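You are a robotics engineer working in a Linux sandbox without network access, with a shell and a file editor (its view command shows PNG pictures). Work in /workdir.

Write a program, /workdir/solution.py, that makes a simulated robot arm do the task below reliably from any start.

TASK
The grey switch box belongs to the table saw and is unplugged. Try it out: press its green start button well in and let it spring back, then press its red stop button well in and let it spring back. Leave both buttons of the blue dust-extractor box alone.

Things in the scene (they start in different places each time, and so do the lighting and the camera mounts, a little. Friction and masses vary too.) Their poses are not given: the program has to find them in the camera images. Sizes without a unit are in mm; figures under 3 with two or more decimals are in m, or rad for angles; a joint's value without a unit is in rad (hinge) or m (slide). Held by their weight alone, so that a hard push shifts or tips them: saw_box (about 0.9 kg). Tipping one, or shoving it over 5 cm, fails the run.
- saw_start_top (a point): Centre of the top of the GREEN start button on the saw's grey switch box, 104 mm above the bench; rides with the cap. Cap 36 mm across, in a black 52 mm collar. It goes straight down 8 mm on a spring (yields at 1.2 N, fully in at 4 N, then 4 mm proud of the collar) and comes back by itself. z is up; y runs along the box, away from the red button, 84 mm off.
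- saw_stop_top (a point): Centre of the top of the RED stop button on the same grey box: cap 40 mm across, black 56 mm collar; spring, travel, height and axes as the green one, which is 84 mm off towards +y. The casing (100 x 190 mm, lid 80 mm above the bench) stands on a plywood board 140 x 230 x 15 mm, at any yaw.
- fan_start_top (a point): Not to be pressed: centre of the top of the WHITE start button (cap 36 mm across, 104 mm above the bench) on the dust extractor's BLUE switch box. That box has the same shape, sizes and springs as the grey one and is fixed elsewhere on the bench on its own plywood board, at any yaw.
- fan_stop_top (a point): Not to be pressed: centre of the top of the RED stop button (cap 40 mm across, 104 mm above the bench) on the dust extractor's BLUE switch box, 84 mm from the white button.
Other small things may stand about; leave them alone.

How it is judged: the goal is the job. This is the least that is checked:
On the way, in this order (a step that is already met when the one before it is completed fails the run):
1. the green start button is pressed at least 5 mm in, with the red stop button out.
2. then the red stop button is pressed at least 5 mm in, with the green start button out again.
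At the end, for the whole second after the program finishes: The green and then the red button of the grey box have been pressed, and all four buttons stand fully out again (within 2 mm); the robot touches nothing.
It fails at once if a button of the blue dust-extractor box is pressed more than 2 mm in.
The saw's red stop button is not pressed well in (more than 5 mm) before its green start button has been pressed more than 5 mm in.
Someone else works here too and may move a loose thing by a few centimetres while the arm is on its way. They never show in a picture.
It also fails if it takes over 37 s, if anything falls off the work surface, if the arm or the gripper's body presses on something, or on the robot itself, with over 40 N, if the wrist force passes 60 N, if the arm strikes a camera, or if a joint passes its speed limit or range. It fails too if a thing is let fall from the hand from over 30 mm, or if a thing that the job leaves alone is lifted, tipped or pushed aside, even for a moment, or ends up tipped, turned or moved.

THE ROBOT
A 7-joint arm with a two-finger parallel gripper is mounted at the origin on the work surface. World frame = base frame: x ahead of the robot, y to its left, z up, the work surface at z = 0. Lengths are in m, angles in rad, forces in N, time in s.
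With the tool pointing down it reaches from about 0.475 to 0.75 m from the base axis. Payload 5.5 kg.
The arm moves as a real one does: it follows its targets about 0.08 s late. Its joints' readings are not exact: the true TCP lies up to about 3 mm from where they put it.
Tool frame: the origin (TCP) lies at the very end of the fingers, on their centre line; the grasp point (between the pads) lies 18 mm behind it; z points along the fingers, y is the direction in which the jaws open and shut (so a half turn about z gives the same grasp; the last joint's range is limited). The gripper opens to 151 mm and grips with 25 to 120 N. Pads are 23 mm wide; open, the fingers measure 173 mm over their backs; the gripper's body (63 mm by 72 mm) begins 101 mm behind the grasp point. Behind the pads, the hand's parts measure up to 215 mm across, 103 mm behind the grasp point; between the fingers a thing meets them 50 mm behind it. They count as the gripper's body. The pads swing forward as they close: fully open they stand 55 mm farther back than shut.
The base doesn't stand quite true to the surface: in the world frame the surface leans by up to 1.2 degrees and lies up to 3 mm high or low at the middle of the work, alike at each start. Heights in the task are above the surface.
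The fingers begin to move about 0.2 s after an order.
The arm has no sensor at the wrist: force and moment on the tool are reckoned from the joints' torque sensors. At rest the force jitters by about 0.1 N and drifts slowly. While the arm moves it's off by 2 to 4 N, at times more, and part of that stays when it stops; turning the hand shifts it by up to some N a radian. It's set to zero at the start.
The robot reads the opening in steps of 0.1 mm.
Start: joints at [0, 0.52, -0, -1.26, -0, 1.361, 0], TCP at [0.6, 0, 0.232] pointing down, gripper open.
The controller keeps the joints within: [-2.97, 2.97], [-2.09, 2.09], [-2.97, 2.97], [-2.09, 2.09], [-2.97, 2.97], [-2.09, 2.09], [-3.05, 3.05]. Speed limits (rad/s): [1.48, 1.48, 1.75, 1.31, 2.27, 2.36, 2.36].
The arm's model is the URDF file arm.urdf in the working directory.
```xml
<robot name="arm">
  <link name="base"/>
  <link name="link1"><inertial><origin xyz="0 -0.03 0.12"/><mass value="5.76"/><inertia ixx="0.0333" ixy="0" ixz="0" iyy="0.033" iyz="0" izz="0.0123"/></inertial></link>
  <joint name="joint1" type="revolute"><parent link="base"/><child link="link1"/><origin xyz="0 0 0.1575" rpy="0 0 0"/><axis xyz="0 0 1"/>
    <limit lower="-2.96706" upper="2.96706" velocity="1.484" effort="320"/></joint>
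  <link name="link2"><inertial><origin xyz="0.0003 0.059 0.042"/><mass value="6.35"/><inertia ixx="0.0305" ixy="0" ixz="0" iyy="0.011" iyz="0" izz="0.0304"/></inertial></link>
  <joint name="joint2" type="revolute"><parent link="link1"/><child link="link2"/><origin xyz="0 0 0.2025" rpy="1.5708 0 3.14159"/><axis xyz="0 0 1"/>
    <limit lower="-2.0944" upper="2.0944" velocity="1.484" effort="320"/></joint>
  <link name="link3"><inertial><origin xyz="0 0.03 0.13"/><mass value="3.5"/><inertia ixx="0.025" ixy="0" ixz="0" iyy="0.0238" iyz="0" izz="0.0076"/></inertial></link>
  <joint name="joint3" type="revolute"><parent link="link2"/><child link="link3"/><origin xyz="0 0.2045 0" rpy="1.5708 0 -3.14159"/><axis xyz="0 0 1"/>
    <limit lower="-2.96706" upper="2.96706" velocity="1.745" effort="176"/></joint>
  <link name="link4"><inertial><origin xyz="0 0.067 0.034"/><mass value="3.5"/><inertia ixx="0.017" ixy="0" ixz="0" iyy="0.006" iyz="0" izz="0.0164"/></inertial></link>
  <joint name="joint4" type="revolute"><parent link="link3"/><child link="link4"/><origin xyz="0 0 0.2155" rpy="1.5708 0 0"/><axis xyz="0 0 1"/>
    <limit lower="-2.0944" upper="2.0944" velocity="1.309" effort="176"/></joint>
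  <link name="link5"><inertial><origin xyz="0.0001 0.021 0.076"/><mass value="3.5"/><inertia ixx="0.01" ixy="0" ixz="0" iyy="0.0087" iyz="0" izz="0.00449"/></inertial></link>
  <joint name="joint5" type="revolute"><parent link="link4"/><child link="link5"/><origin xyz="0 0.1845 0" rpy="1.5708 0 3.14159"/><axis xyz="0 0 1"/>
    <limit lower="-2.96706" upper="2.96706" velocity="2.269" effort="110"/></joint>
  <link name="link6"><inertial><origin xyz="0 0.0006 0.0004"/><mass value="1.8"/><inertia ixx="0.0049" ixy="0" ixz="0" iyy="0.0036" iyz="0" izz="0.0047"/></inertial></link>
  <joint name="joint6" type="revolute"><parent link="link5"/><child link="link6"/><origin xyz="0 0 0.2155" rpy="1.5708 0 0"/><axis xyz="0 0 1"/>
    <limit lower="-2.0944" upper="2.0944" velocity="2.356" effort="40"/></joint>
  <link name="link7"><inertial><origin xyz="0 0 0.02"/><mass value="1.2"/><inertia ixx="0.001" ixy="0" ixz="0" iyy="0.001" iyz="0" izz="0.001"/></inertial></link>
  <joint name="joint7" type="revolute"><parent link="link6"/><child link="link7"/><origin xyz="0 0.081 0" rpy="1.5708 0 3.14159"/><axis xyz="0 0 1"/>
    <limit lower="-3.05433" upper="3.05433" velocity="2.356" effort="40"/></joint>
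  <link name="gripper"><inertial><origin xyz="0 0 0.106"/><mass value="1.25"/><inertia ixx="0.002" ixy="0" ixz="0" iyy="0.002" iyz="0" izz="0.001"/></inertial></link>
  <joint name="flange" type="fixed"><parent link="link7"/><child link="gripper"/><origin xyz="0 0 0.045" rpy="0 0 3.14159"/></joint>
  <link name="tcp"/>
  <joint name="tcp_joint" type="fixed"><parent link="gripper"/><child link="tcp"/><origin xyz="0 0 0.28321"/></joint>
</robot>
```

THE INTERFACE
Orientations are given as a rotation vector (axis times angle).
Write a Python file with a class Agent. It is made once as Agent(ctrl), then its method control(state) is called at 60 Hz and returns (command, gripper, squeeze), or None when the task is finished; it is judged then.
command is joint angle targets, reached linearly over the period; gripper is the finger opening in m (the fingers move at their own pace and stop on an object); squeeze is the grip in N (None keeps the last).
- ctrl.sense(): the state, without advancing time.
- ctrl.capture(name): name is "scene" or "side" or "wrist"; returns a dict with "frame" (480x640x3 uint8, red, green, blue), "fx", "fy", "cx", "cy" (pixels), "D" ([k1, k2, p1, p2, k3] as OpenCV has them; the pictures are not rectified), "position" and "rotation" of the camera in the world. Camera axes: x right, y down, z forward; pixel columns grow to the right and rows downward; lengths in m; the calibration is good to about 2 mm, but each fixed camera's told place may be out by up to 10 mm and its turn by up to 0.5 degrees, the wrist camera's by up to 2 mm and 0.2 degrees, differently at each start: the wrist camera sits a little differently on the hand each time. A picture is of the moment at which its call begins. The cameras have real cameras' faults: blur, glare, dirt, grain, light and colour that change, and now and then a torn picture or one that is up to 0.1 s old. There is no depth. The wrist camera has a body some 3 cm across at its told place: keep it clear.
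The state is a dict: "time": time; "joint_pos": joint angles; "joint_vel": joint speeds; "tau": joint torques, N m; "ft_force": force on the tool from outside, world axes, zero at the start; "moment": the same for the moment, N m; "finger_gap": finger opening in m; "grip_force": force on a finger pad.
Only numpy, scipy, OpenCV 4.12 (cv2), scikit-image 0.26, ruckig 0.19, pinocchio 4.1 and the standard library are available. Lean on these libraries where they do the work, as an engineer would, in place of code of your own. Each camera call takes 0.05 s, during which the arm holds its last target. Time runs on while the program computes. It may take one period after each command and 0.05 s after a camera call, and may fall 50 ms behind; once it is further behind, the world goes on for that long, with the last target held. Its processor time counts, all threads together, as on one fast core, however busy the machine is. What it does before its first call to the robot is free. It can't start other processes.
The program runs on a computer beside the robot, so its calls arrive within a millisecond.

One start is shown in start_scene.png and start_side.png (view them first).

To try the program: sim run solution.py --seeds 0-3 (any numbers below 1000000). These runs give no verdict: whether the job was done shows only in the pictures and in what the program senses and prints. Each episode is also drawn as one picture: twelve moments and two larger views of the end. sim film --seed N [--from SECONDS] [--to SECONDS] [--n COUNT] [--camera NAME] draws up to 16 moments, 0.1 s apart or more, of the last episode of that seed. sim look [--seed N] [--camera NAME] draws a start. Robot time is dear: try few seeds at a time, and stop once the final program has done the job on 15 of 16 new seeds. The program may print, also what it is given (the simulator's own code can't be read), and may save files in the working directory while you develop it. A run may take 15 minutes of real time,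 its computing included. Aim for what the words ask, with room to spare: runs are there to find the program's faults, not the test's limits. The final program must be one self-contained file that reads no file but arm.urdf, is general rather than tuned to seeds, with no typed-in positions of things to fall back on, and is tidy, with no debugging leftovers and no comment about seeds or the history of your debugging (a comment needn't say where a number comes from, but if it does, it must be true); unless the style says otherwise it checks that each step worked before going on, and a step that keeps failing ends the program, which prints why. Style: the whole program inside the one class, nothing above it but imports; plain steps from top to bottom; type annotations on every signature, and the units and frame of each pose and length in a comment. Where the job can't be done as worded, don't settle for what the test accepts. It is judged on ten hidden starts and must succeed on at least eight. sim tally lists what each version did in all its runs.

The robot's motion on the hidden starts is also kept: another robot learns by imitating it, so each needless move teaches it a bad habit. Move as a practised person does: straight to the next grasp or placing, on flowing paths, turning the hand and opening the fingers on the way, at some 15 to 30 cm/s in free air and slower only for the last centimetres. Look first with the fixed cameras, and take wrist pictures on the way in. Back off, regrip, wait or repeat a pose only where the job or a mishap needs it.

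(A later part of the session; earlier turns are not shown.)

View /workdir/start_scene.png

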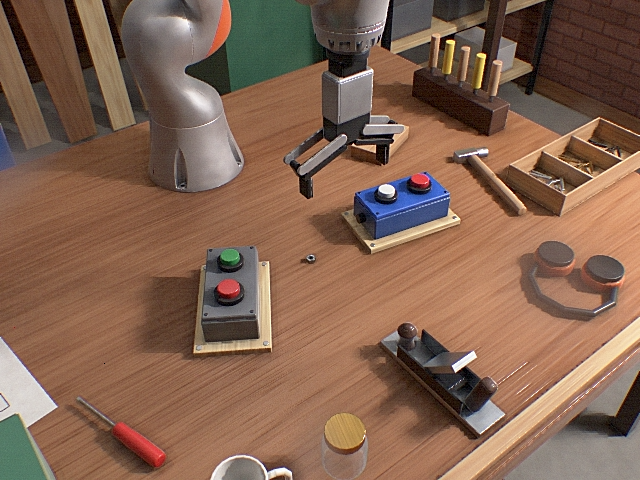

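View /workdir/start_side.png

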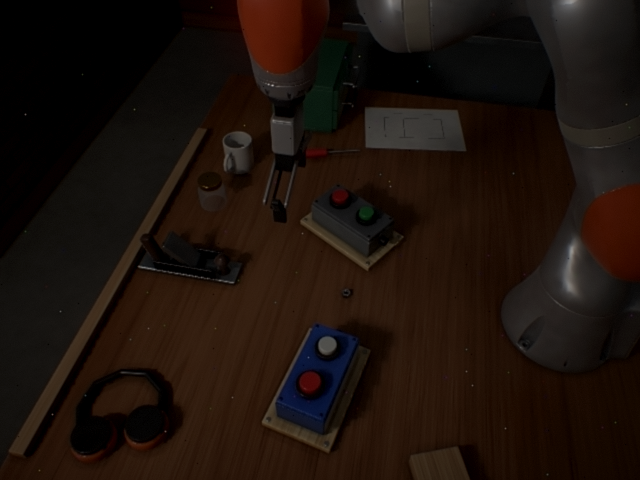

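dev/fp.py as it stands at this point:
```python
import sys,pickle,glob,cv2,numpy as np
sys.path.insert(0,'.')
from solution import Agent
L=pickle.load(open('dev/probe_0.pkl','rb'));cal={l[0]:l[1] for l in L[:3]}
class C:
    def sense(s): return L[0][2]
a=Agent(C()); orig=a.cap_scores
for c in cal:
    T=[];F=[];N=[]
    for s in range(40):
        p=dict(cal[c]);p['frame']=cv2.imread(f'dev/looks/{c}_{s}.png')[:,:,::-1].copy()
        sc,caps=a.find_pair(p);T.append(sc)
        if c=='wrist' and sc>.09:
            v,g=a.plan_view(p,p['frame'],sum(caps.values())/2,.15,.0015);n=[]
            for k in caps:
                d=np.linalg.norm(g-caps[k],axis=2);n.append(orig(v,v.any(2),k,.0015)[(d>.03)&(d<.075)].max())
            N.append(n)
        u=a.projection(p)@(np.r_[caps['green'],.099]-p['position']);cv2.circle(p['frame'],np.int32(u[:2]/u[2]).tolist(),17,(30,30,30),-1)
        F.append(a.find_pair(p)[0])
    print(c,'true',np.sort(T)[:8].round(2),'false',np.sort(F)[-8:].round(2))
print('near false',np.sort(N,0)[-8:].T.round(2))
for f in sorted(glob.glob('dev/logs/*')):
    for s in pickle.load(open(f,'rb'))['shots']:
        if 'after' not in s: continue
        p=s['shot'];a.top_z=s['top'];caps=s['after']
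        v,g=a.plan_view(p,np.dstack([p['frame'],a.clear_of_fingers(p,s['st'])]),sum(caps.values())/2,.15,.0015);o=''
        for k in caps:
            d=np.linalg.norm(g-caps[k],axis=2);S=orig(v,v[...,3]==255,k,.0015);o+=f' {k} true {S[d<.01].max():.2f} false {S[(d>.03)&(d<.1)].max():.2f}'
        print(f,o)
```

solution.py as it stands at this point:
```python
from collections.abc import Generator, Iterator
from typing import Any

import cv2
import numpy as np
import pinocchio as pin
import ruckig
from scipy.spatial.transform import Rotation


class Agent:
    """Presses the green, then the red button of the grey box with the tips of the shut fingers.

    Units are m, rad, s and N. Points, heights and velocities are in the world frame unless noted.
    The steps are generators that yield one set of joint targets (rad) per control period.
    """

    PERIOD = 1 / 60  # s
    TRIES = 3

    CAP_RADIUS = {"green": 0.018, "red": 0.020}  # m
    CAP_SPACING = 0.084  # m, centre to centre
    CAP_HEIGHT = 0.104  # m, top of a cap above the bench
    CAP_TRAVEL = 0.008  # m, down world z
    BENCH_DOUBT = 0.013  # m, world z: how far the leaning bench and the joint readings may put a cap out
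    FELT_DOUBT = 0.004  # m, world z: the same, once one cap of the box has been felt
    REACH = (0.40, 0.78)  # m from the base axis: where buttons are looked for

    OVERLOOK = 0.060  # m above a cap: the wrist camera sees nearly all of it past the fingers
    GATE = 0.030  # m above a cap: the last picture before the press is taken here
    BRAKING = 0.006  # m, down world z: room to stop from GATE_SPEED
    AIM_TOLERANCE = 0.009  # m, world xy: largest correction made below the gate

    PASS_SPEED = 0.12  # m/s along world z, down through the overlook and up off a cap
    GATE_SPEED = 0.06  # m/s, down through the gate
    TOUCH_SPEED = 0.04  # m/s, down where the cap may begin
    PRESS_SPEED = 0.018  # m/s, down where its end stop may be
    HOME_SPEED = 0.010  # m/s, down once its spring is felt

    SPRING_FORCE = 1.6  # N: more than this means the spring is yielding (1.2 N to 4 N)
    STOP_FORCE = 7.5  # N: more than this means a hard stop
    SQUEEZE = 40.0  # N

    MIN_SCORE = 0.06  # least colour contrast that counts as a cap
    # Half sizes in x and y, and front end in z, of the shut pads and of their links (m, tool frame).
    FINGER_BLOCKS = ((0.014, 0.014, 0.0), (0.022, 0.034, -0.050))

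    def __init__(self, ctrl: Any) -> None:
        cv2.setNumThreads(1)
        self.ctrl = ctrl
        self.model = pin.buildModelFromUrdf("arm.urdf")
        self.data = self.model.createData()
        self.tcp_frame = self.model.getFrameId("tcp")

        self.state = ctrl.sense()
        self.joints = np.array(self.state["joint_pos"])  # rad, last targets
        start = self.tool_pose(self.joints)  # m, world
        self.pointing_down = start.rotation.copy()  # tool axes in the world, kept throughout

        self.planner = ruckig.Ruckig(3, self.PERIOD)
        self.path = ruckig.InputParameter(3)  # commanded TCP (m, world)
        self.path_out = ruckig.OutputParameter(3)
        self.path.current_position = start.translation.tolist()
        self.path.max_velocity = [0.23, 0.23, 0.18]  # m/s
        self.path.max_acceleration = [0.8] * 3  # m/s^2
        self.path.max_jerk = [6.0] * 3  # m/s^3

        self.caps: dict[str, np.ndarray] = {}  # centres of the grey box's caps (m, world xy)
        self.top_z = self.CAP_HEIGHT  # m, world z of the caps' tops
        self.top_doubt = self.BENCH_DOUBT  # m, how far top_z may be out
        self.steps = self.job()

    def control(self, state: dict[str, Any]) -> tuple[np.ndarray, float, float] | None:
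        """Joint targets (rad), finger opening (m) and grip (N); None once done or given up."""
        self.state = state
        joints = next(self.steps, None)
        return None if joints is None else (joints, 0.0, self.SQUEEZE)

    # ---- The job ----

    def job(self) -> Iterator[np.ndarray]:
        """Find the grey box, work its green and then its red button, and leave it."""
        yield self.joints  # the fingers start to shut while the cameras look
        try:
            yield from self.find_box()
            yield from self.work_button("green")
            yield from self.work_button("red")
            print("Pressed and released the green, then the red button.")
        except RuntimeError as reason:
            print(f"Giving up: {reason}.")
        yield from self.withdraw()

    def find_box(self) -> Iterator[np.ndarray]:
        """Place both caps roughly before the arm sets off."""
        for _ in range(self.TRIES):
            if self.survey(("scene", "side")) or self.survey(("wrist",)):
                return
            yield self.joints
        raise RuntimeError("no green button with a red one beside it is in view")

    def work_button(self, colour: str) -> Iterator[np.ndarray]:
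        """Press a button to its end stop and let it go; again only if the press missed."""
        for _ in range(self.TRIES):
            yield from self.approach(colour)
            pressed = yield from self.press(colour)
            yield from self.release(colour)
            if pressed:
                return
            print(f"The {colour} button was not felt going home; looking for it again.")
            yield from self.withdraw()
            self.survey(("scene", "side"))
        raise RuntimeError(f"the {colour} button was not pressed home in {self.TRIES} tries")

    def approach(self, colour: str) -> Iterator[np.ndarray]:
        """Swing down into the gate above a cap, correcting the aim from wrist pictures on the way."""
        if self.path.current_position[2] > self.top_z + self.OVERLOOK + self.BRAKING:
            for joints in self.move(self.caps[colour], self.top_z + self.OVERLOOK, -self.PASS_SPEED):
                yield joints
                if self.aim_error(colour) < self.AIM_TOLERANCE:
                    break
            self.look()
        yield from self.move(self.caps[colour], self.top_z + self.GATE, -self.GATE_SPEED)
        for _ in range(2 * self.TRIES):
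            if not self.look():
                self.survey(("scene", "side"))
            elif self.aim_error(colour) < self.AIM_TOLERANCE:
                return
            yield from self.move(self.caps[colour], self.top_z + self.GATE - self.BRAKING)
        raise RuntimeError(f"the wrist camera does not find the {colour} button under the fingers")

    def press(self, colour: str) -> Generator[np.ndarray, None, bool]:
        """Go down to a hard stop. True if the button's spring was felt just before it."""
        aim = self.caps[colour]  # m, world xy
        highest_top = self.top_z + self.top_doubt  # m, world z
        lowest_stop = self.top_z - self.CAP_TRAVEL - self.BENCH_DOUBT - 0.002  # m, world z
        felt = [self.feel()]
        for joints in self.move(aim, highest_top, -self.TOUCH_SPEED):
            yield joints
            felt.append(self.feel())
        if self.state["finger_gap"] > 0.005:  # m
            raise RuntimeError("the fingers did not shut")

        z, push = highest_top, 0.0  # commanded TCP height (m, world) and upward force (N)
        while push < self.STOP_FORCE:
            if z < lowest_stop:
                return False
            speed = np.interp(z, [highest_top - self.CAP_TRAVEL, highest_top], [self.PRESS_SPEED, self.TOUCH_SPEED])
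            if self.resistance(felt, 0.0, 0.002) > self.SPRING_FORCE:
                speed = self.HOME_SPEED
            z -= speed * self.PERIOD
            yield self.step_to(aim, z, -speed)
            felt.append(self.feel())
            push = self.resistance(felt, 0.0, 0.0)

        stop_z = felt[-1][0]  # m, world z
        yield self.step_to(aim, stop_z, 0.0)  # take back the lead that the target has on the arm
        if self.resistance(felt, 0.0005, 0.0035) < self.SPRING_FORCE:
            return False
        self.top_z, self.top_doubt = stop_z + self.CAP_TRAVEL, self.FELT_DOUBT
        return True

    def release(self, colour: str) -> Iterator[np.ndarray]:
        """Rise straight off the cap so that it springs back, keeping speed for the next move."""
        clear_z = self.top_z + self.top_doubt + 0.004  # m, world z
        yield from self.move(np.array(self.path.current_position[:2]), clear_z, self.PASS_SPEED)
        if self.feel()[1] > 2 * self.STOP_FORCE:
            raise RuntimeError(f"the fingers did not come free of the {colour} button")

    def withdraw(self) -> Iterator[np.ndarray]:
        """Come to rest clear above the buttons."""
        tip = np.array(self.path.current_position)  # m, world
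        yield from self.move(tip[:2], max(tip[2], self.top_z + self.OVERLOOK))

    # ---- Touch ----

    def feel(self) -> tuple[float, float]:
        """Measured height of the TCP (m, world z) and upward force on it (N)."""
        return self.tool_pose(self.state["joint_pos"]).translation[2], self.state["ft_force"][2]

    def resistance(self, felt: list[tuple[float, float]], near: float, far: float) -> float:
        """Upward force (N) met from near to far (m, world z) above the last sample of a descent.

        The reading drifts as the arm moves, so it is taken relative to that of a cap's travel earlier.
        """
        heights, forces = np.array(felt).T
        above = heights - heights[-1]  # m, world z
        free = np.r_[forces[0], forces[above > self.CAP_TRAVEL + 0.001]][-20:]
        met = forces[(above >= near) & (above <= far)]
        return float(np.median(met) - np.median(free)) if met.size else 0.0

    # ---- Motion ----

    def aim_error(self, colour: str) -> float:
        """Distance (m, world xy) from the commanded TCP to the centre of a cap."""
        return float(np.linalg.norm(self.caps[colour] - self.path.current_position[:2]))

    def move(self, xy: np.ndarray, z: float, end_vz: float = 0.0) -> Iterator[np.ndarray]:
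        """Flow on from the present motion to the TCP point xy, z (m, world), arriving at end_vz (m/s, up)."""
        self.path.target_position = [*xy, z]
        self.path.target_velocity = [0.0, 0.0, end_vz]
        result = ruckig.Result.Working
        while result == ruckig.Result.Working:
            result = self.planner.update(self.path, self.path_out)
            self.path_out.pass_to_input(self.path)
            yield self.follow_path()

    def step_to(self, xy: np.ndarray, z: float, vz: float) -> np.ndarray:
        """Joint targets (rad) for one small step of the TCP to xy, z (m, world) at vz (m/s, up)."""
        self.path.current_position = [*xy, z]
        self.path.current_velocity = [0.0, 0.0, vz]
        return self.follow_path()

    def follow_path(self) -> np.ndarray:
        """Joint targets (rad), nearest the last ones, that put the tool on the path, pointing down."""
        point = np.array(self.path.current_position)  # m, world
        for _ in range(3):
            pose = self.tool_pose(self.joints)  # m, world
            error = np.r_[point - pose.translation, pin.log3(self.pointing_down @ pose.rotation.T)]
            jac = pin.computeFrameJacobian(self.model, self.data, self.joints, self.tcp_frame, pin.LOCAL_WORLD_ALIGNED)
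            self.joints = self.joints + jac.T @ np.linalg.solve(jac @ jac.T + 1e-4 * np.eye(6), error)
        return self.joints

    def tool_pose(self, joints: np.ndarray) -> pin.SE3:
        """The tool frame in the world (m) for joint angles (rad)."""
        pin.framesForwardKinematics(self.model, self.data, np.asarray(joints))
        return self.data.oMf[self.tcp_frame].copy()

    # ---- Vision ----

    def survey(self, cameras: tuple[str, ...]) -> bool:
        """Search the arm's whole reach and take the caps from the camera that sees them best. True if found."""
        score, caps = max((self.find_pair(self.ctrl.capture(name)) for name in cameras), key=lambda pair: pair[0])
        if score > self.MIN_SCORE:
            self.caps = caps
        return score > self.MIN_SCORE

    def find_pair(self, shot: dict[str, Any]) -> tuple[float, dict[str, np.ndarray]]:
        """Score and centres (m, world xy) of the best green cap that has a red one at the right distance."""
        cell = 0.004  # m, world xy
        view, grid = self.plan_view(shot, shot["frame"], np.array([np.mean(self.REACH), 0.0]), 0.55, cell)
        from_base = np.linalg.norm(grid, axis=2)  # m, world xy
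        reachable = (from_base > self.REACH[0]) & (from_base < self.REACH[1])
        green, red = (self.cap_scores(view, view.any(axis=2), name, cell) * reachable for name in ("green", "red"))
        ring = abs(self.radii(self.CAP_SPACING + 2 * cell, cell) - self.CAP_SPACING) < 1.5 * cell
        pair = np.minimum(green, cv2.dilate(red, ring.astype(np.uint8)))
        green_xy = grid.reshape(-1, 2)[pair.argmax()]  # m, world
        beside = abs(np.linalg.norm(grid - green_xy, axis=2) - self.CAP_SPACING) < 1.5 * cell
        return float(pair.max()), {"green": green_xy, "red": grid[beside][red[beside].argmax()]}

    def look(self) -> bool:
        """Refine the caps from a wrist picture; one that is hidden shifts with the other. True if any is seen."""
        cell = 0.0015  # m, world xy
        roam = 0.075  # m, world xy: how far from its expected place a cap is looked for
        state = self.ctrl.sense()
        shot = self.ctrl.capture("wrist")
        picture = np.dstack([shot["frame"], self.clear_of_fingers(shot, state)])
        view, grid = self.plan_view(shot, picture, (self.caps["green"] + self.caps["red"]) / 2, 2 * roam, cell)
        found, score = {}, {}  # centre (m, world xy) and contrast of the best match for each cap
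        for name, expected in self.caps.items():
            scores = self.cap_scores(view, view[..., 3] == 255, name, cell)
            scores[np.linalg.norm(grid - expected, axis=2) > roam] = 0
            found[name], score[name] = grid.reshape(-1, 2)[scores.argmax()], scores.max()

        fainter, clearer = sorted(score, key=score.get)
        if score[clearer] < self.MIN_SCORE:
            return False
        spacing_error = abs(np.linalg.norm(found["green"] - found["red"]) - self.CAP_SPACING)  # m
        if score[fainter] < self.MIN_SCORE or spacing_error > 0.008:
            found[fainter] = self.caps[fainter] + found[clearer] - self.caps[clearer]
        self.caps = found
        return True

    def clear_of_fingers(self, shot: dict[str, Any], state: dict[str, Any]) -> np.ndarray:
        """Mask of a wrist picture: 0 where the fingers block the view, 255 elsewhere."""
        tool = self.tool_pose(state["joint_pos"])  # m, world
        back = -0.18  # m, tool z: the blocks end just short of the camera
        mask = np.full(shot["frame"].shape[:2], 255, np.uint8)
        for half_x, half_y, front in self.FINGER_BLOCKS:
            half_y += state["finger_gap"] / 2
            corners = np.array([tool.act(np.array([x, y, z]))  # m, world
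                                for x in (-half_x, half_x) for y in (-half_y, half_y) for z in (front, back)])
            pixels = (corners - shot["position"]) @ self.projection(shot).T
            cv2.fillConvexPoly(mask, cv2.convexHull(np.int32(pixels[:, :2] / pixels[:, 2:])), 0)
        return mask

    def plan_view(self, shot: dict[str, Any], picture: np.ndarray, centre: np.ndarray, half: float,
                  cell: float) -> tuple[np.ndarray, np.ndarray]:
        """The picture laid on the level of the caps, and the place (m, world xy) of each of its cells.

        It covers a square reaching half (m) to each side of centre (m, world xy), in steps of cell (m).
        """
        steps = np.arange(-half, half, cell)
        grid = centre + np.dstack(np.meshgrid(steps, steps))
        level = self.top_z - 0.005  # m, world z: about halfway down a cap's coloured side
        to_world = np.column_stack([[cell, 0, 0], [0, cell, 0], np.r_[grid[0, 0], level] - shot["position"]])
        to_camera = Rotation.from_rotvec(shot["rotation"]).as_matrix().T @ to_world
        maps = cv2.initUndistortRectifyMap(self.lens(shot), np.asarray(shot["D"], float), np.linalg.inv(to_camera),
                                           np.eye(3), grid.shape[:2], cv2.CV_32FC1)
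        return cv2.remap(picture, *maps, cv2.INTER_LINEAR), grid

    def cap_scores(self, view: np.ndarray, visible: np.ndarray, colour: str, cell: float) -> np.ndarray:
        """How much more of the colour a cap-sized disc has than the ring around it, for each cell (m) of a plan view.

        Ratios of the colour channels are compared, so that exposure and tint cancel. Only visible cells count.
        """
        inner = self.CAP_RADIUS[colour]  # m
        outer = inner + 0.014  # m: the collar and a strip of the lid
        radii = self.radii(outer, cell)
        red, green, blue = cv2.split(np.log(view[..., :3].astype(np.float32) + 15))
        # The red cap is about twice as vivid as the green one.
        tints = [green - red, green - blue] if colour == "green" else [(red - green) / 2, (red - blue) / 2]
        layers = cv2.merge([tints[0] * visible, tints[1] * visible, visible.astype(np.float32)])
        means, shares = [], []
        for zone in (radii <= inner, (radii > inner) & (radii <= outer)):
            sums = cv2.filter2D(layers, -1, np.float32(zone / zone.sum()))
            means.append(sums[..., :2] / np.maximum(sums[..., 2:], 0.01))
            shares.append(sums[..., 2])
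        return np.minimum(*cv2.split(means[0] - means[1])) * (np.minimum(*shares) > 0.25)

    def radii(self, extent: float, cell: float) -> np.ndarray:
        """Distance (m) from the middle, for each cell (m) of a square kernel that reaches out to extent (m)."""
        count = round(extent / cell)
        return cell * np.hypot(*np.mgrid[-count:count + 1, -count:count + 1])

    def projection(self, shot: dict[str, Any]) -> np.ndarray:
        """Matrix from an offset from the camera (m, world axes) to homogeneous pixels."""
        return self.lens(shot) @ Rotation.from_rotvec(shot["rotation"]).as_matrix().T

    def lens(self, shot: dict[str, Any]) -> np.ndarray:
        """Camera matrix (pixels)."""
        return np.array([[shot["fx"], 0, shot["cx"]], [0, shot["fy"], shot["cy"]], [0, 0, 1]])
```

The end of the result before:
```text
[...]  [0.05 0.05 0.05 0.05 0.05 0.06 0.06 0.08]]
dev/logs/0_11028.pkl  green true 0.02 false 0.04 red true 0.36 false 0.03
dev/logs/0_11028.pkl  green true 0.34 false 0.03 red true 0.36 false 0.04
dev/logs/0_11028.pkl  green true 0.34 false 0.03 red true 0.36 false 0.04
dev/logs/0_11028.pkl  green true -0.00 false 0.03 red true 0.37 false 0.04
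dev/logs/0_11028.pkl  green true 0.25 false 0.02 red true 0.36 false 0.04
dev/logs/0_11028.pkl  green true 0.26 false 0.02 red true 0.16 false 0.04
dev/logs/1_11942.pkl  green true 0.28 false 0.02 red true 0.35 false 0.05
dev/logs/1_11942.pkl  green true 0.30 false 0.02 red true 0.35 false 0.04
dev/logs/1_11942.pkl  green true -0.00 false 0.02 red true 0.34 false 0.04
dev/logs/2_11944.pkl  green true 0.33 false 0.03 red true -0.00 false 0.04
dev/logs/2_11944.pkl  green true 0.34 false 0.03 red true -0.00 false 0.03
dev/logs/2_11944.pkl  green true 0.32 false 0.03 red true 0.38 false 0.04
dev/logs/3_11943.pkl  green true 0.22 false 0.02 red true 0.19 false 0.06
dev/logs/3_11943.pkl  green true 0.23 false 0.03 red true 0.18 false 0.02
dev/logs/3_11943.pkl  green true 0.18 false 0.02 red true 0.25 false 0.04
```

```bash
cd /workdir; python3 - <<'E'
s=open('solution.py').read()
def cut(a,b): return s[s.index(a):s.index(b)]
s=s.replace(cut("    def survey(","    def look("),'''    def survey(self, cameras: tuple[str, ...]) -> bool:
        """Search the arm's whole reach for the caps, averaging the cameras that agree with the best. True if found."""
        pairs = [self.find_pair(self.ctrl.capture(name)) for name in cameras]
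        best = max(pairs, key=lambda pair: pair[0])[1]  # m, world xy
        agreed = [caps for score, caps in pairs if score > self.MIN_PAIR_SCORE
                  and all(np.linalg.norm(caps[name] - best[name]) < self.CAMERA_SPREAD for name in best)]
        if agreed:
            self.caps = {name: np.mean([caps[name] for caps in agreed], axis=0) for name in best}
        return bool(agreed)

    def find_pair(self, shot: dict[str, Any]) -> tuple[float, dict[str, np.ndarray]]:
        """Score and centres (m, world xy) of the best green and red cap, rightly spaced and on nothing blue."""
        cell = 0.005  # m, world xy
        view, grid = self.plan_view(shot, shot["frame"], np.array([np.mean(self.REACH), 0.0]), 0.55, cell)
        from_base = np.linalg.norm(grid, axis=2)  # m, world xy
        allowed = (from_base > self.REACH[0]) & (from_base < self.REACH[1]) & ~self.near_blue(view, cell)
        visible = view.any(axis=2)
        green, red = (self.cap_scores(view, visible, name, cell) * allowed for name in ("green", "red"))
        ring = abs(self.radii(self.CAP_SPACING + 2 * cell, cell) - self.CAP_SPACING) < cell
        pair = np.minimum(green, cv2.dilate(red, ring.astype(np.uint8)))
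        green_xy = grid.reshape(-1, 2)[pair.argmax()]  # m, world
        beside = abs(np.linalg.norm(grid - green_xy, axis=2) - self.CAP_SPACING) < cell
        return float(pair.max()), {"green": green_xy, "red": grid[beside][red[beside].argmax()]}

    def near_blue(self, view: np.ndarray, cell: float) -> np.ndarray:
        """Cells (m) of a plan view where a button's collar would border on a blue lid."""
        red, _, blue = cv2.split(cv2.blur(view, (3, 3)).astype(np.float32) + self.DARK_LEVEL)
        disc = self.radii(0.04, cell) <= 0.04  # m, world xy
        return cv2.dilate(np.uint8(blue > 1.5 * red), disc.astype(np.uint8)) > 0

''')
s=s.replace("    MIN_SCORE = 0.06  # least colour contrast that counts as a cap\n",'''    MIN_PAIR_SCORE = 0.10  # least colour contrast that counts as a cap anywhere on the bench
    MIN_SCORE = 0.07  # the same, near where the cap is expected
    DARK_LEVEL = 15  # grey levels added before colours are compared, to quiet the grain in shadows
    CAMERA_SPREAD = 0.06  # m, world xy: how far apart two fixed cameras may place the same cap
''').replace("np.float32) + 15))","np.float32) + self.DARK_LEVEL))")
s=s.replace("PASS_SPEED = 0.12","PASS_SPEED = 0.10").replace("PRESS_SPEED = 0.018","PRESS_SPEED = 0.022")
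s=s.replace(cut("        clear_z = self.top_z","        if self.feel()[1]"),'''        tip = np.array(self.path.current_position)  # m, world
        yield from self.move(tip[:2], tip[2] + 2 * self.CAP_TRAVEL, self.PASS_SPEED)
''')
s=s.replace("if self.feel()[1] > 2 * self.STOP_FORCE:","if self.feel()[1] > self.FREE_FORCE:")
s=s.replace("    SQUEEZE =","    FREE_FORCE = 10.0  # N: the reading stays below this while the hand moves freely\n    SQUEEZE =")
open('solution.py','w').write(s)
E
python3 dev/fp.py | head -3
cat solution.py dev/tail.py > dev/logged.py; sim run dev/logged.py --seeds 31-34; python3 dev/show.py dev/logs/[4-9]*
```

View /workdir/m.png

View /workdir/p.png

```text
scene true [0.07 0.15 0.18 0.2  0.2  0.21 0.23 0.23] false [0.06 0.06 0.07 0.07 0.07 0.09 0.1  0.12]
side true [0.09 0.12 0.13 0.13 0.13 0.14 0.16 0.2 ] false [0.07 0.08 0.08 0.08 0.09 0.09 0.1  0.11]
wrist true [0.05 0.06 0.06 0.06 0.1  0.11 0.11 0.11] false [0.06 0.06 0.06 0.06 0.06 0.06 0.08 0.11]
seed 31: ran (7.68 s)
  peaks (forces smoothed over 0.04 s; joint_speed as a share of its limit): {'wrist_N': 10.55, 'joint_speed': 0.32}
  printed:
    spring 3.37 stop z 98.0 t 3.22
    spring 4.32 stop z 99.7 t 5.40
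    Pressed and released the green, then the red button.
    log 7 15353
seed 32: ran (7.2 s)
  peaks (forces smoothed over 0.04 s; joint_speed as a share of its limit): {'wrist_N': 12.41, 'joint_speed': 0.31}
  printed:
    spring 2.86 stop z 96.4 t 2.93
    spring 3.02 stop z 97.4 t 4.92
    Pressed and released the green, then the red button.
    log 4 15351
seed 33: ran (7.58 s)
  peaks (forces smoothed over 0.04 s; joint_speed as a share of its limit): {'wrist_N': 11.71, 'joint_speed': 0.46}
  printed:
    spring 2.55 stop z 97.9 t 3.10
    spring 3.78 stop z 98.3 t 5.30
    Pressed and released the green, then the red button.
    log 5 15355
seed 34: ran (8.08 s)
  peaks (forces smoothed over 0.04 s; joint_speed as a share of its limit): {'wrist_N': 11.57, 'joint_speed': 0.35}
  printed:
    spring 2.58 stop z 88.3 t 3.77
    spring 3.79 stop z 89.4 t 5.80
    Pressed and released the green, then the red button.
    log 6 15354
seed 31 drawn, picture: /workdir/pics/film_11_31.png
seed 32 drawn, picture: /workdir/pics/film_11_32.png
seed 33 drawn, picture: /workdir/pics/film_11_33.png
seed 34 drawn, picture: /workdir/pics/film_11_34.png
4 run
dev/logs/4_15351.pkl
 t=0.02 scene 0.39 [ 605. -135.] [ 540. -190.]
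 t=0.07 side 0.24 [ 610. -115.] [ 550. -170.]
 t=0.88       True tcp [ 605.6 -107.6  186.4] green [ 610.8 -134.5] d=10.0 red [ 550.8 -197.5] d=18.4 24ms
 t=1.38       True tcp [ 610.3 -134.   138.3] green [ 609.3 -134.5] d=1.5 red [ 547.8 -193. ] d=5.4 30ms
 t=3.95       True tcp [ 548.4 -192.8  137.6] green [ 608.5 -135.2] d=1.1 red [ 547.  -190.7] d=2.4 30ms
 t=5.75 scene 0.38 [ 605. -135.] [ 540. -190.]
 t=5.80 side 0.25 [ 605. -115.] [ 550. -175.]
 t=5.85 wrist 0.30 [ 610. -135.] [ 550. -190.]
dev/logs/5_15355.pkl
 t=0.02 scene 0.36 [ 600. -210.] [ 520. -235.]
 t=0.07 side 0.23 [ 595. -200.] [ 515. -220.]
 t=1.23       True tcp [ 598.  -187.9  182.2] green [ 607.  -211.7] d=11.7 red [ 526.  -238.7] d=14.1 29ms
 t=1.75       True tcp [ 606.4 -211.2  138.6] green [ 607.  -211.7] d=0.0 red [ 526.  -238.7] d=0.0 25ms
 t=4.20       True tcp [ 526.6 -238.6  138.9] green [ 605.5 -211.7] d=1.5 red [ 526.  -237.2] d=1.5 25ms
 t=6.13 scene 0.37 [ 600. -210.] [ 520. -235.]
 t=6.18 side 0.23 [ 595. -200.] [ 515. -220.]
 t=6.23 wrist 0.29 [ 605. -215.] [ 530. -240.]
dev/logs/6_15354.pkl
 t=0.02 scene 0.15 [515. 265.] [585. 220.]
 t=0.07 side 0.34 [510. 290.] [575. 240.]
 t=1.57       True tcp [521.6 263.2 180. ] green [520.8 279.3] d=8.4 red [585.3 231.3] d=5.4 25ms
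 t=2.08       True tcp [520.2 279.  138. ] green [520.  279.3] d=0.7 red [584.5 231.3] d=0.7 29ms
 t=4.78       True tcp [584.1 231.8 129.9] green [519.3 277.8] d=1.7 red [583.8 229.8] d=1.7 25ms
 t=6.63 scene 0.17 [520. 265.] [585. 220.]
 t=6.68 side 0.35 [510. 290.] [575. 240.]
 t=6.73 wrist 0.03 [555. 230.] [515. 300.]
dev/logs/7_15353.pkl
 t=0.02 scene 0.34 [ 565. -215.] [ 575. -300.]
 t=0.07 side 0.09 [ 565. -210.] [ 575. -295.]
 t=1.28       True tcp [ 570.5 -199.   181.6] green [ 573. -217.] d=8.2 red [ 582. -301.] d=7.1 26ms
 t=1.80       True tcp [ 572.4 -216.7  138.6] green [ 573. -217.] d=0.0 red [ 583.5 -299.5] d=2.1 31ms
 t=4.32       True tcp [ 583.2 -299.2  139.1] green [ 572.3 -217.7] d=1.1 red [ 582.8 -300.2] d=1.1 26ms
 t=6.23 scene 0.30 [ 565. -220.] [ 575. -300.]
 t=6.28 side 0.08 [ 565. -210.] [ 575. -295.]
 t=6.33 wrist 0.27 [ 570. -215.] [ 585. -300.]
```

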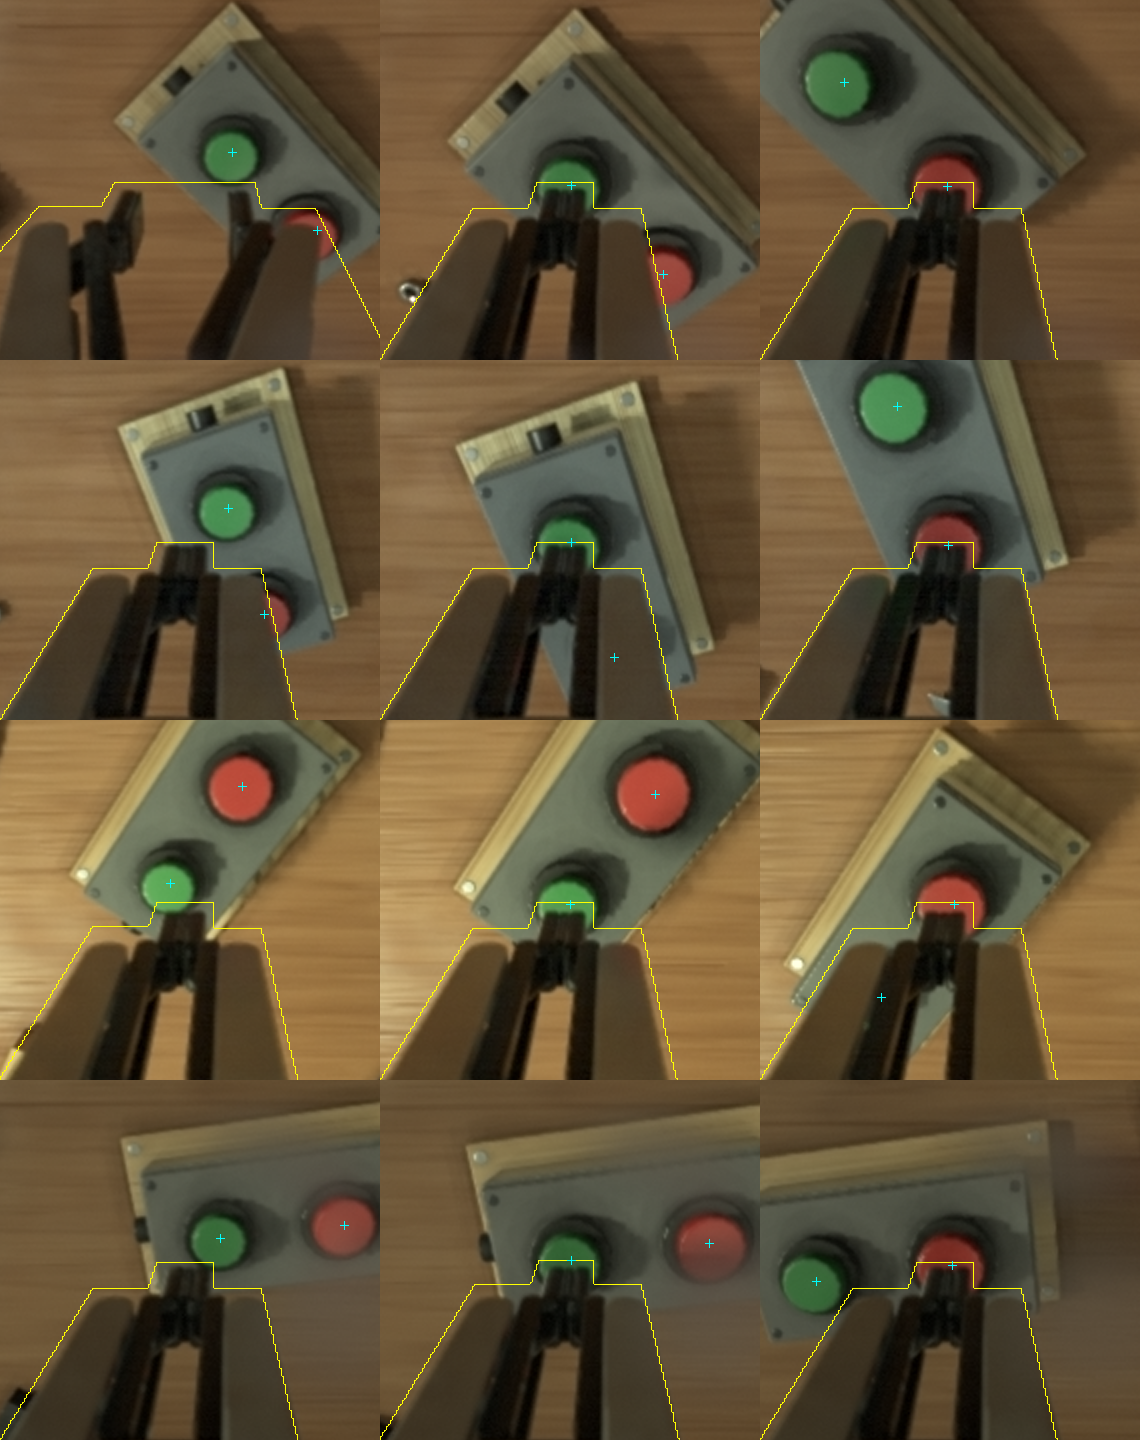

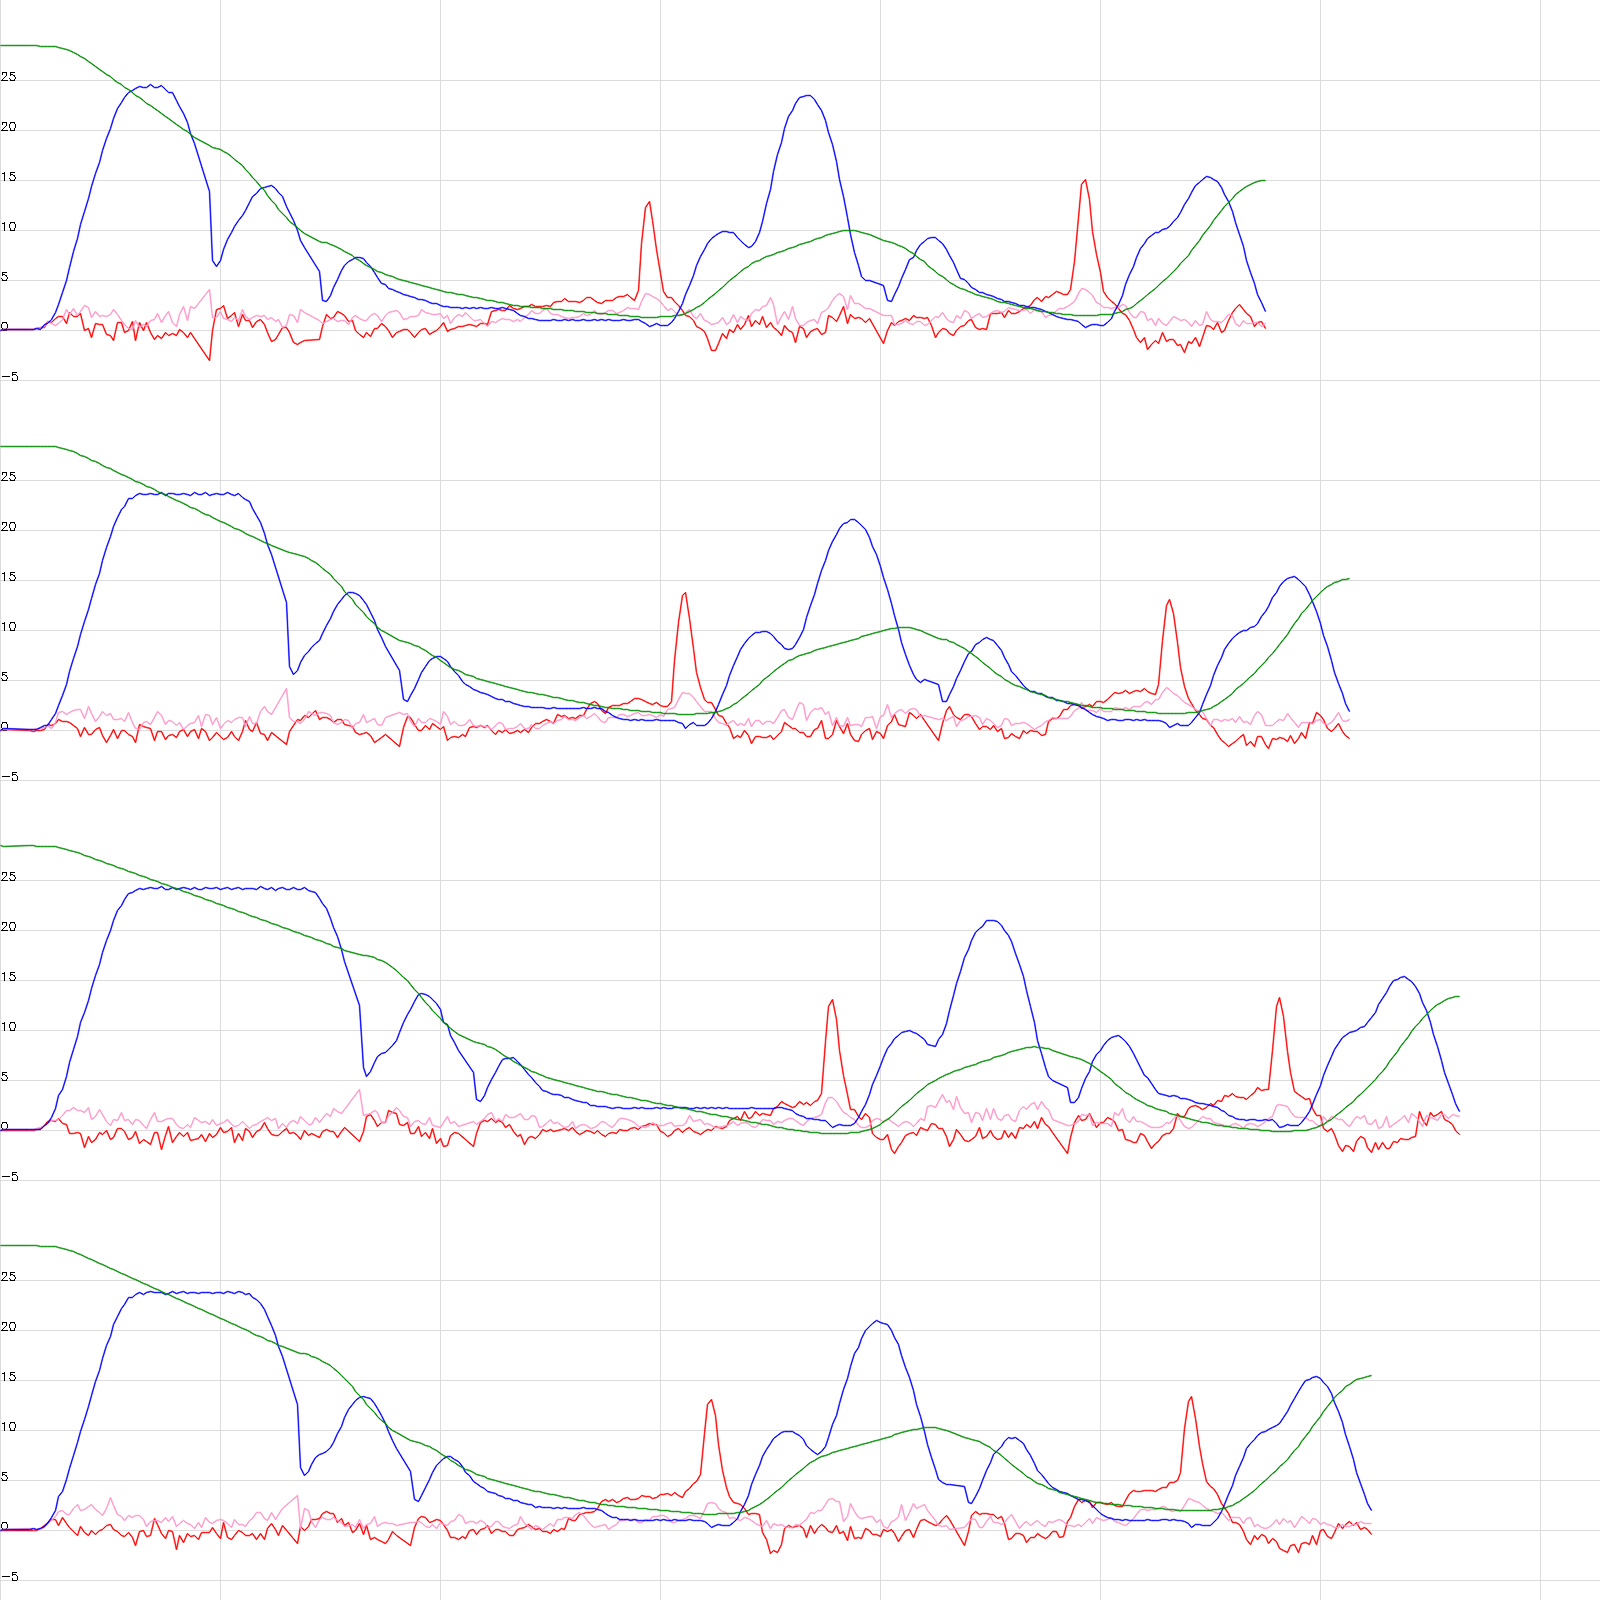

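```bash
cd /workdir; python3 - <<'E'
s=open('solution.py').read()
def rep(a,b):
    global s
    assert s.count(a)==1,a
    s=s.replace(a,b)
rep('''            if not self.look():
                self.survey(("scene", "side"))
            elif self.aim_error(colour) < self.AIM_TOLERANCE:
''','''            seen = self.look() or self.survey(("scene", "side"))
            if seen and self.aim_error(colour) < self.AIM_TOLERANCE:
''')
rep("the wrist camera does not find the","the cameras do not find the")
rep('''        visible = view.any(axis=2)
''','''        if self.caps:  # a box that was seen before has not gone far
            allowed &= np.any([np.linalg.norm(grid - xy, axis=2) < self.ROAM for xy in self.caps.values()], axis=0)
        visible = view.any(axis=2)
''')
rep("        roam = 0.075  # m, world xy: how far from its expected place a cap is looked for\n","")
rep('''        view, grid = self.plan_view(shot, picture, (self.caps["green"] + self.caps["red"]) / 2, 2 * roam, cell)
''','''        middle = (self.caps["green"] + self.caps["red"]) / 2  # m, world xy
        view, grid = self.plan_view(shot, picture, middle, 0.15, cell)
''')
rep("> roam]","> self.ROAM]")
rep("    CAMERA_SPREAD =","    ROAM = 0.085  # m, world xy: how far from its last known place a cap is looked for\n    CAMERA_SPREAD =")
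rep('''"""Search the arm's whole reach for the caps, averaging the cameras that agree with the best. True if found."""''','''"""Search the bench for the caps, averaging the cameras that agree with the best. True if found."""''')
open('solution.py','w').write(s)
E
mk(){ cat solution.py dev/tail.py > dev/fault_$1.py; cat >> dev/fault_$1.py <<E
_L=Agent
class Agent(_L):
    n=0
    def look(s):
        r=super().look(); s.n+=1
        d={$2}.get(s.n)
        if d: s.caps={k:v+np.array(d) for k,v in s.caps.items()}; print('corrupted after look',s.n)
        return r
E
}
mk A "1:(.045,0)"; mk B "1:(-.005,.036),2:(-.005,.036),3:(.0,.0)"
rm dev/logs/*; sim run dev/fault_A.py --seeds 33; sim run dev/fault_B.py --seeds 7;  python3 dev/show.py dev/logs/*
```

View /workdir/m.png

View /workdir/p.png

```text
seed 33: ran (9.3 s)
  peaks (forces smoothed over 0.04 s; joint_speed as a share of its limit): {'wrist_N': 11.63, 'joint_speed': 0.49}
  printed:
    corrupted after look 1
    spring 3.69 stop z 97.9 t 4.75
    spring 3.15 stop z 98.2 t 7.02
    Pressed and released the green, then the red button.
    log 0 19887
seed 33 drawn, picture: /workdir/pics/film_12_33.png
1 run
seed 7: ran (11.52 s)
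  peaks (forces smoothed over 0.04 s; joint_speed as a share of its limit): {'wrist_N': 19.13, 'joint_speed': 0.45}
  printed:
    corrupted after look 1
    corrupted after look 2
    The green button was not felt going home; looking for it again.
    corrupted after look 3
    spring 3.46 stop z 97.0 t 7.10
    spring 3.40 stop z 97.0 t 9.23
    Pressed and released the green, then the red button.
    log 1 21014
seed 7 drawn, picture: /workdir/pics/film_13_7.png
1 run
dev/logs/0_19887.pkl
 t=0.02 scene 0.36 [ 600. -210.] [ 520. -235.]
 t=0.07 side 0.23 [ 595. -200.] [ 515. -220.]
 t=1.23       True tcp [ 598.  -187.9  182.2] green [ 607.  -211.7] d=11.7 red [ 526.  -238.7] d=14.1 22ms
 t=1.97       False tcp [ 651.4 -211.5  137.8] green [ 652.  -211.7] d=0.0 red [ 571.  -238.7] d=0.0 25ms
 t=2.02 scene 0.31 [ 600. -215.] [ 520. -235.]
 t=2.07 side 0.23 [ 595. -200.] [ 515. -220.]
 t=2.80       True tcp [ 598.  -207.8  128.1] green [ 607.  -211.5] d=10.3 red [ 527.  -231.5] d=10.3 22ms
 t=3.23       True tcp [ 606.5 -211.2  128. ] green [ 606. -211.] d=1.1 red [ 526. -231.] d=1.1 22ms
 t=5.83       True tcp [ 526.8 -230.7  139.5] green [ 605. -212.] d=1.4 red [ 527.  -237.5] d=6.6 22ms
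 t=7.85 scene 0.37 [ 600. -210.] [ 520. -235.]
 t=7.90 side 0.22 [ 595. -200.] [ 515. -220.]
 t=7.95 wrist 0.29 [ 605. -215.] [ 530. -240.]
dev/logs/1_21014.pkl
 t=0.02 scene 0.34 [ 555. -160.] [ 470. -170.]
 t=0.07 side 0.14 [ 565. -145.] [ 485. -160.]
 t=1.02       True tcp [ 567.5 -137.2  183.6] green [ 565.3 -166.2] d=14.7 red [ 482.8 -178.7] d=14.7 25ms
 t=1.62       True tcp [ 560.3 -130.7  138.3] green [ 565.5 -165. ] d=35.1 red [ 480. -183.] d=40.3 25ms
 t=4.43 scene 0.34 [ 555. -160.] [ 470. -170.]
 t=4.48 side 0.14 [ 565. -145.] [ 485. -160.]
 t=5.05       True tcp [ 560.  -152.2  137.7] green [ 565.3 -166.2] d=14.7 red [ 482.8 -178.7] d=14.7 24ms
 t=5.53       True tcp [ 564.9 -165.9  127.8] green [ 564.5 -166.5] d=0.8 red [ 482. -179.] d=0.8 22ms
 t=8.20       True tcp [ 482.7 -178.7  138.2] green [ 563.8 -165.2] d=1.5 red [ 481.3 -178.7] d=0.8 23ms
 t=10.07 scene 0.34 [ 555. -160.] [ 470. -170.]
 t=10.12 side 0.16 [ 565. -145.] [ 485. -160.]
 t=10.17 wrist 0.33 [ 565. -165.] [ 480. -180.]
```

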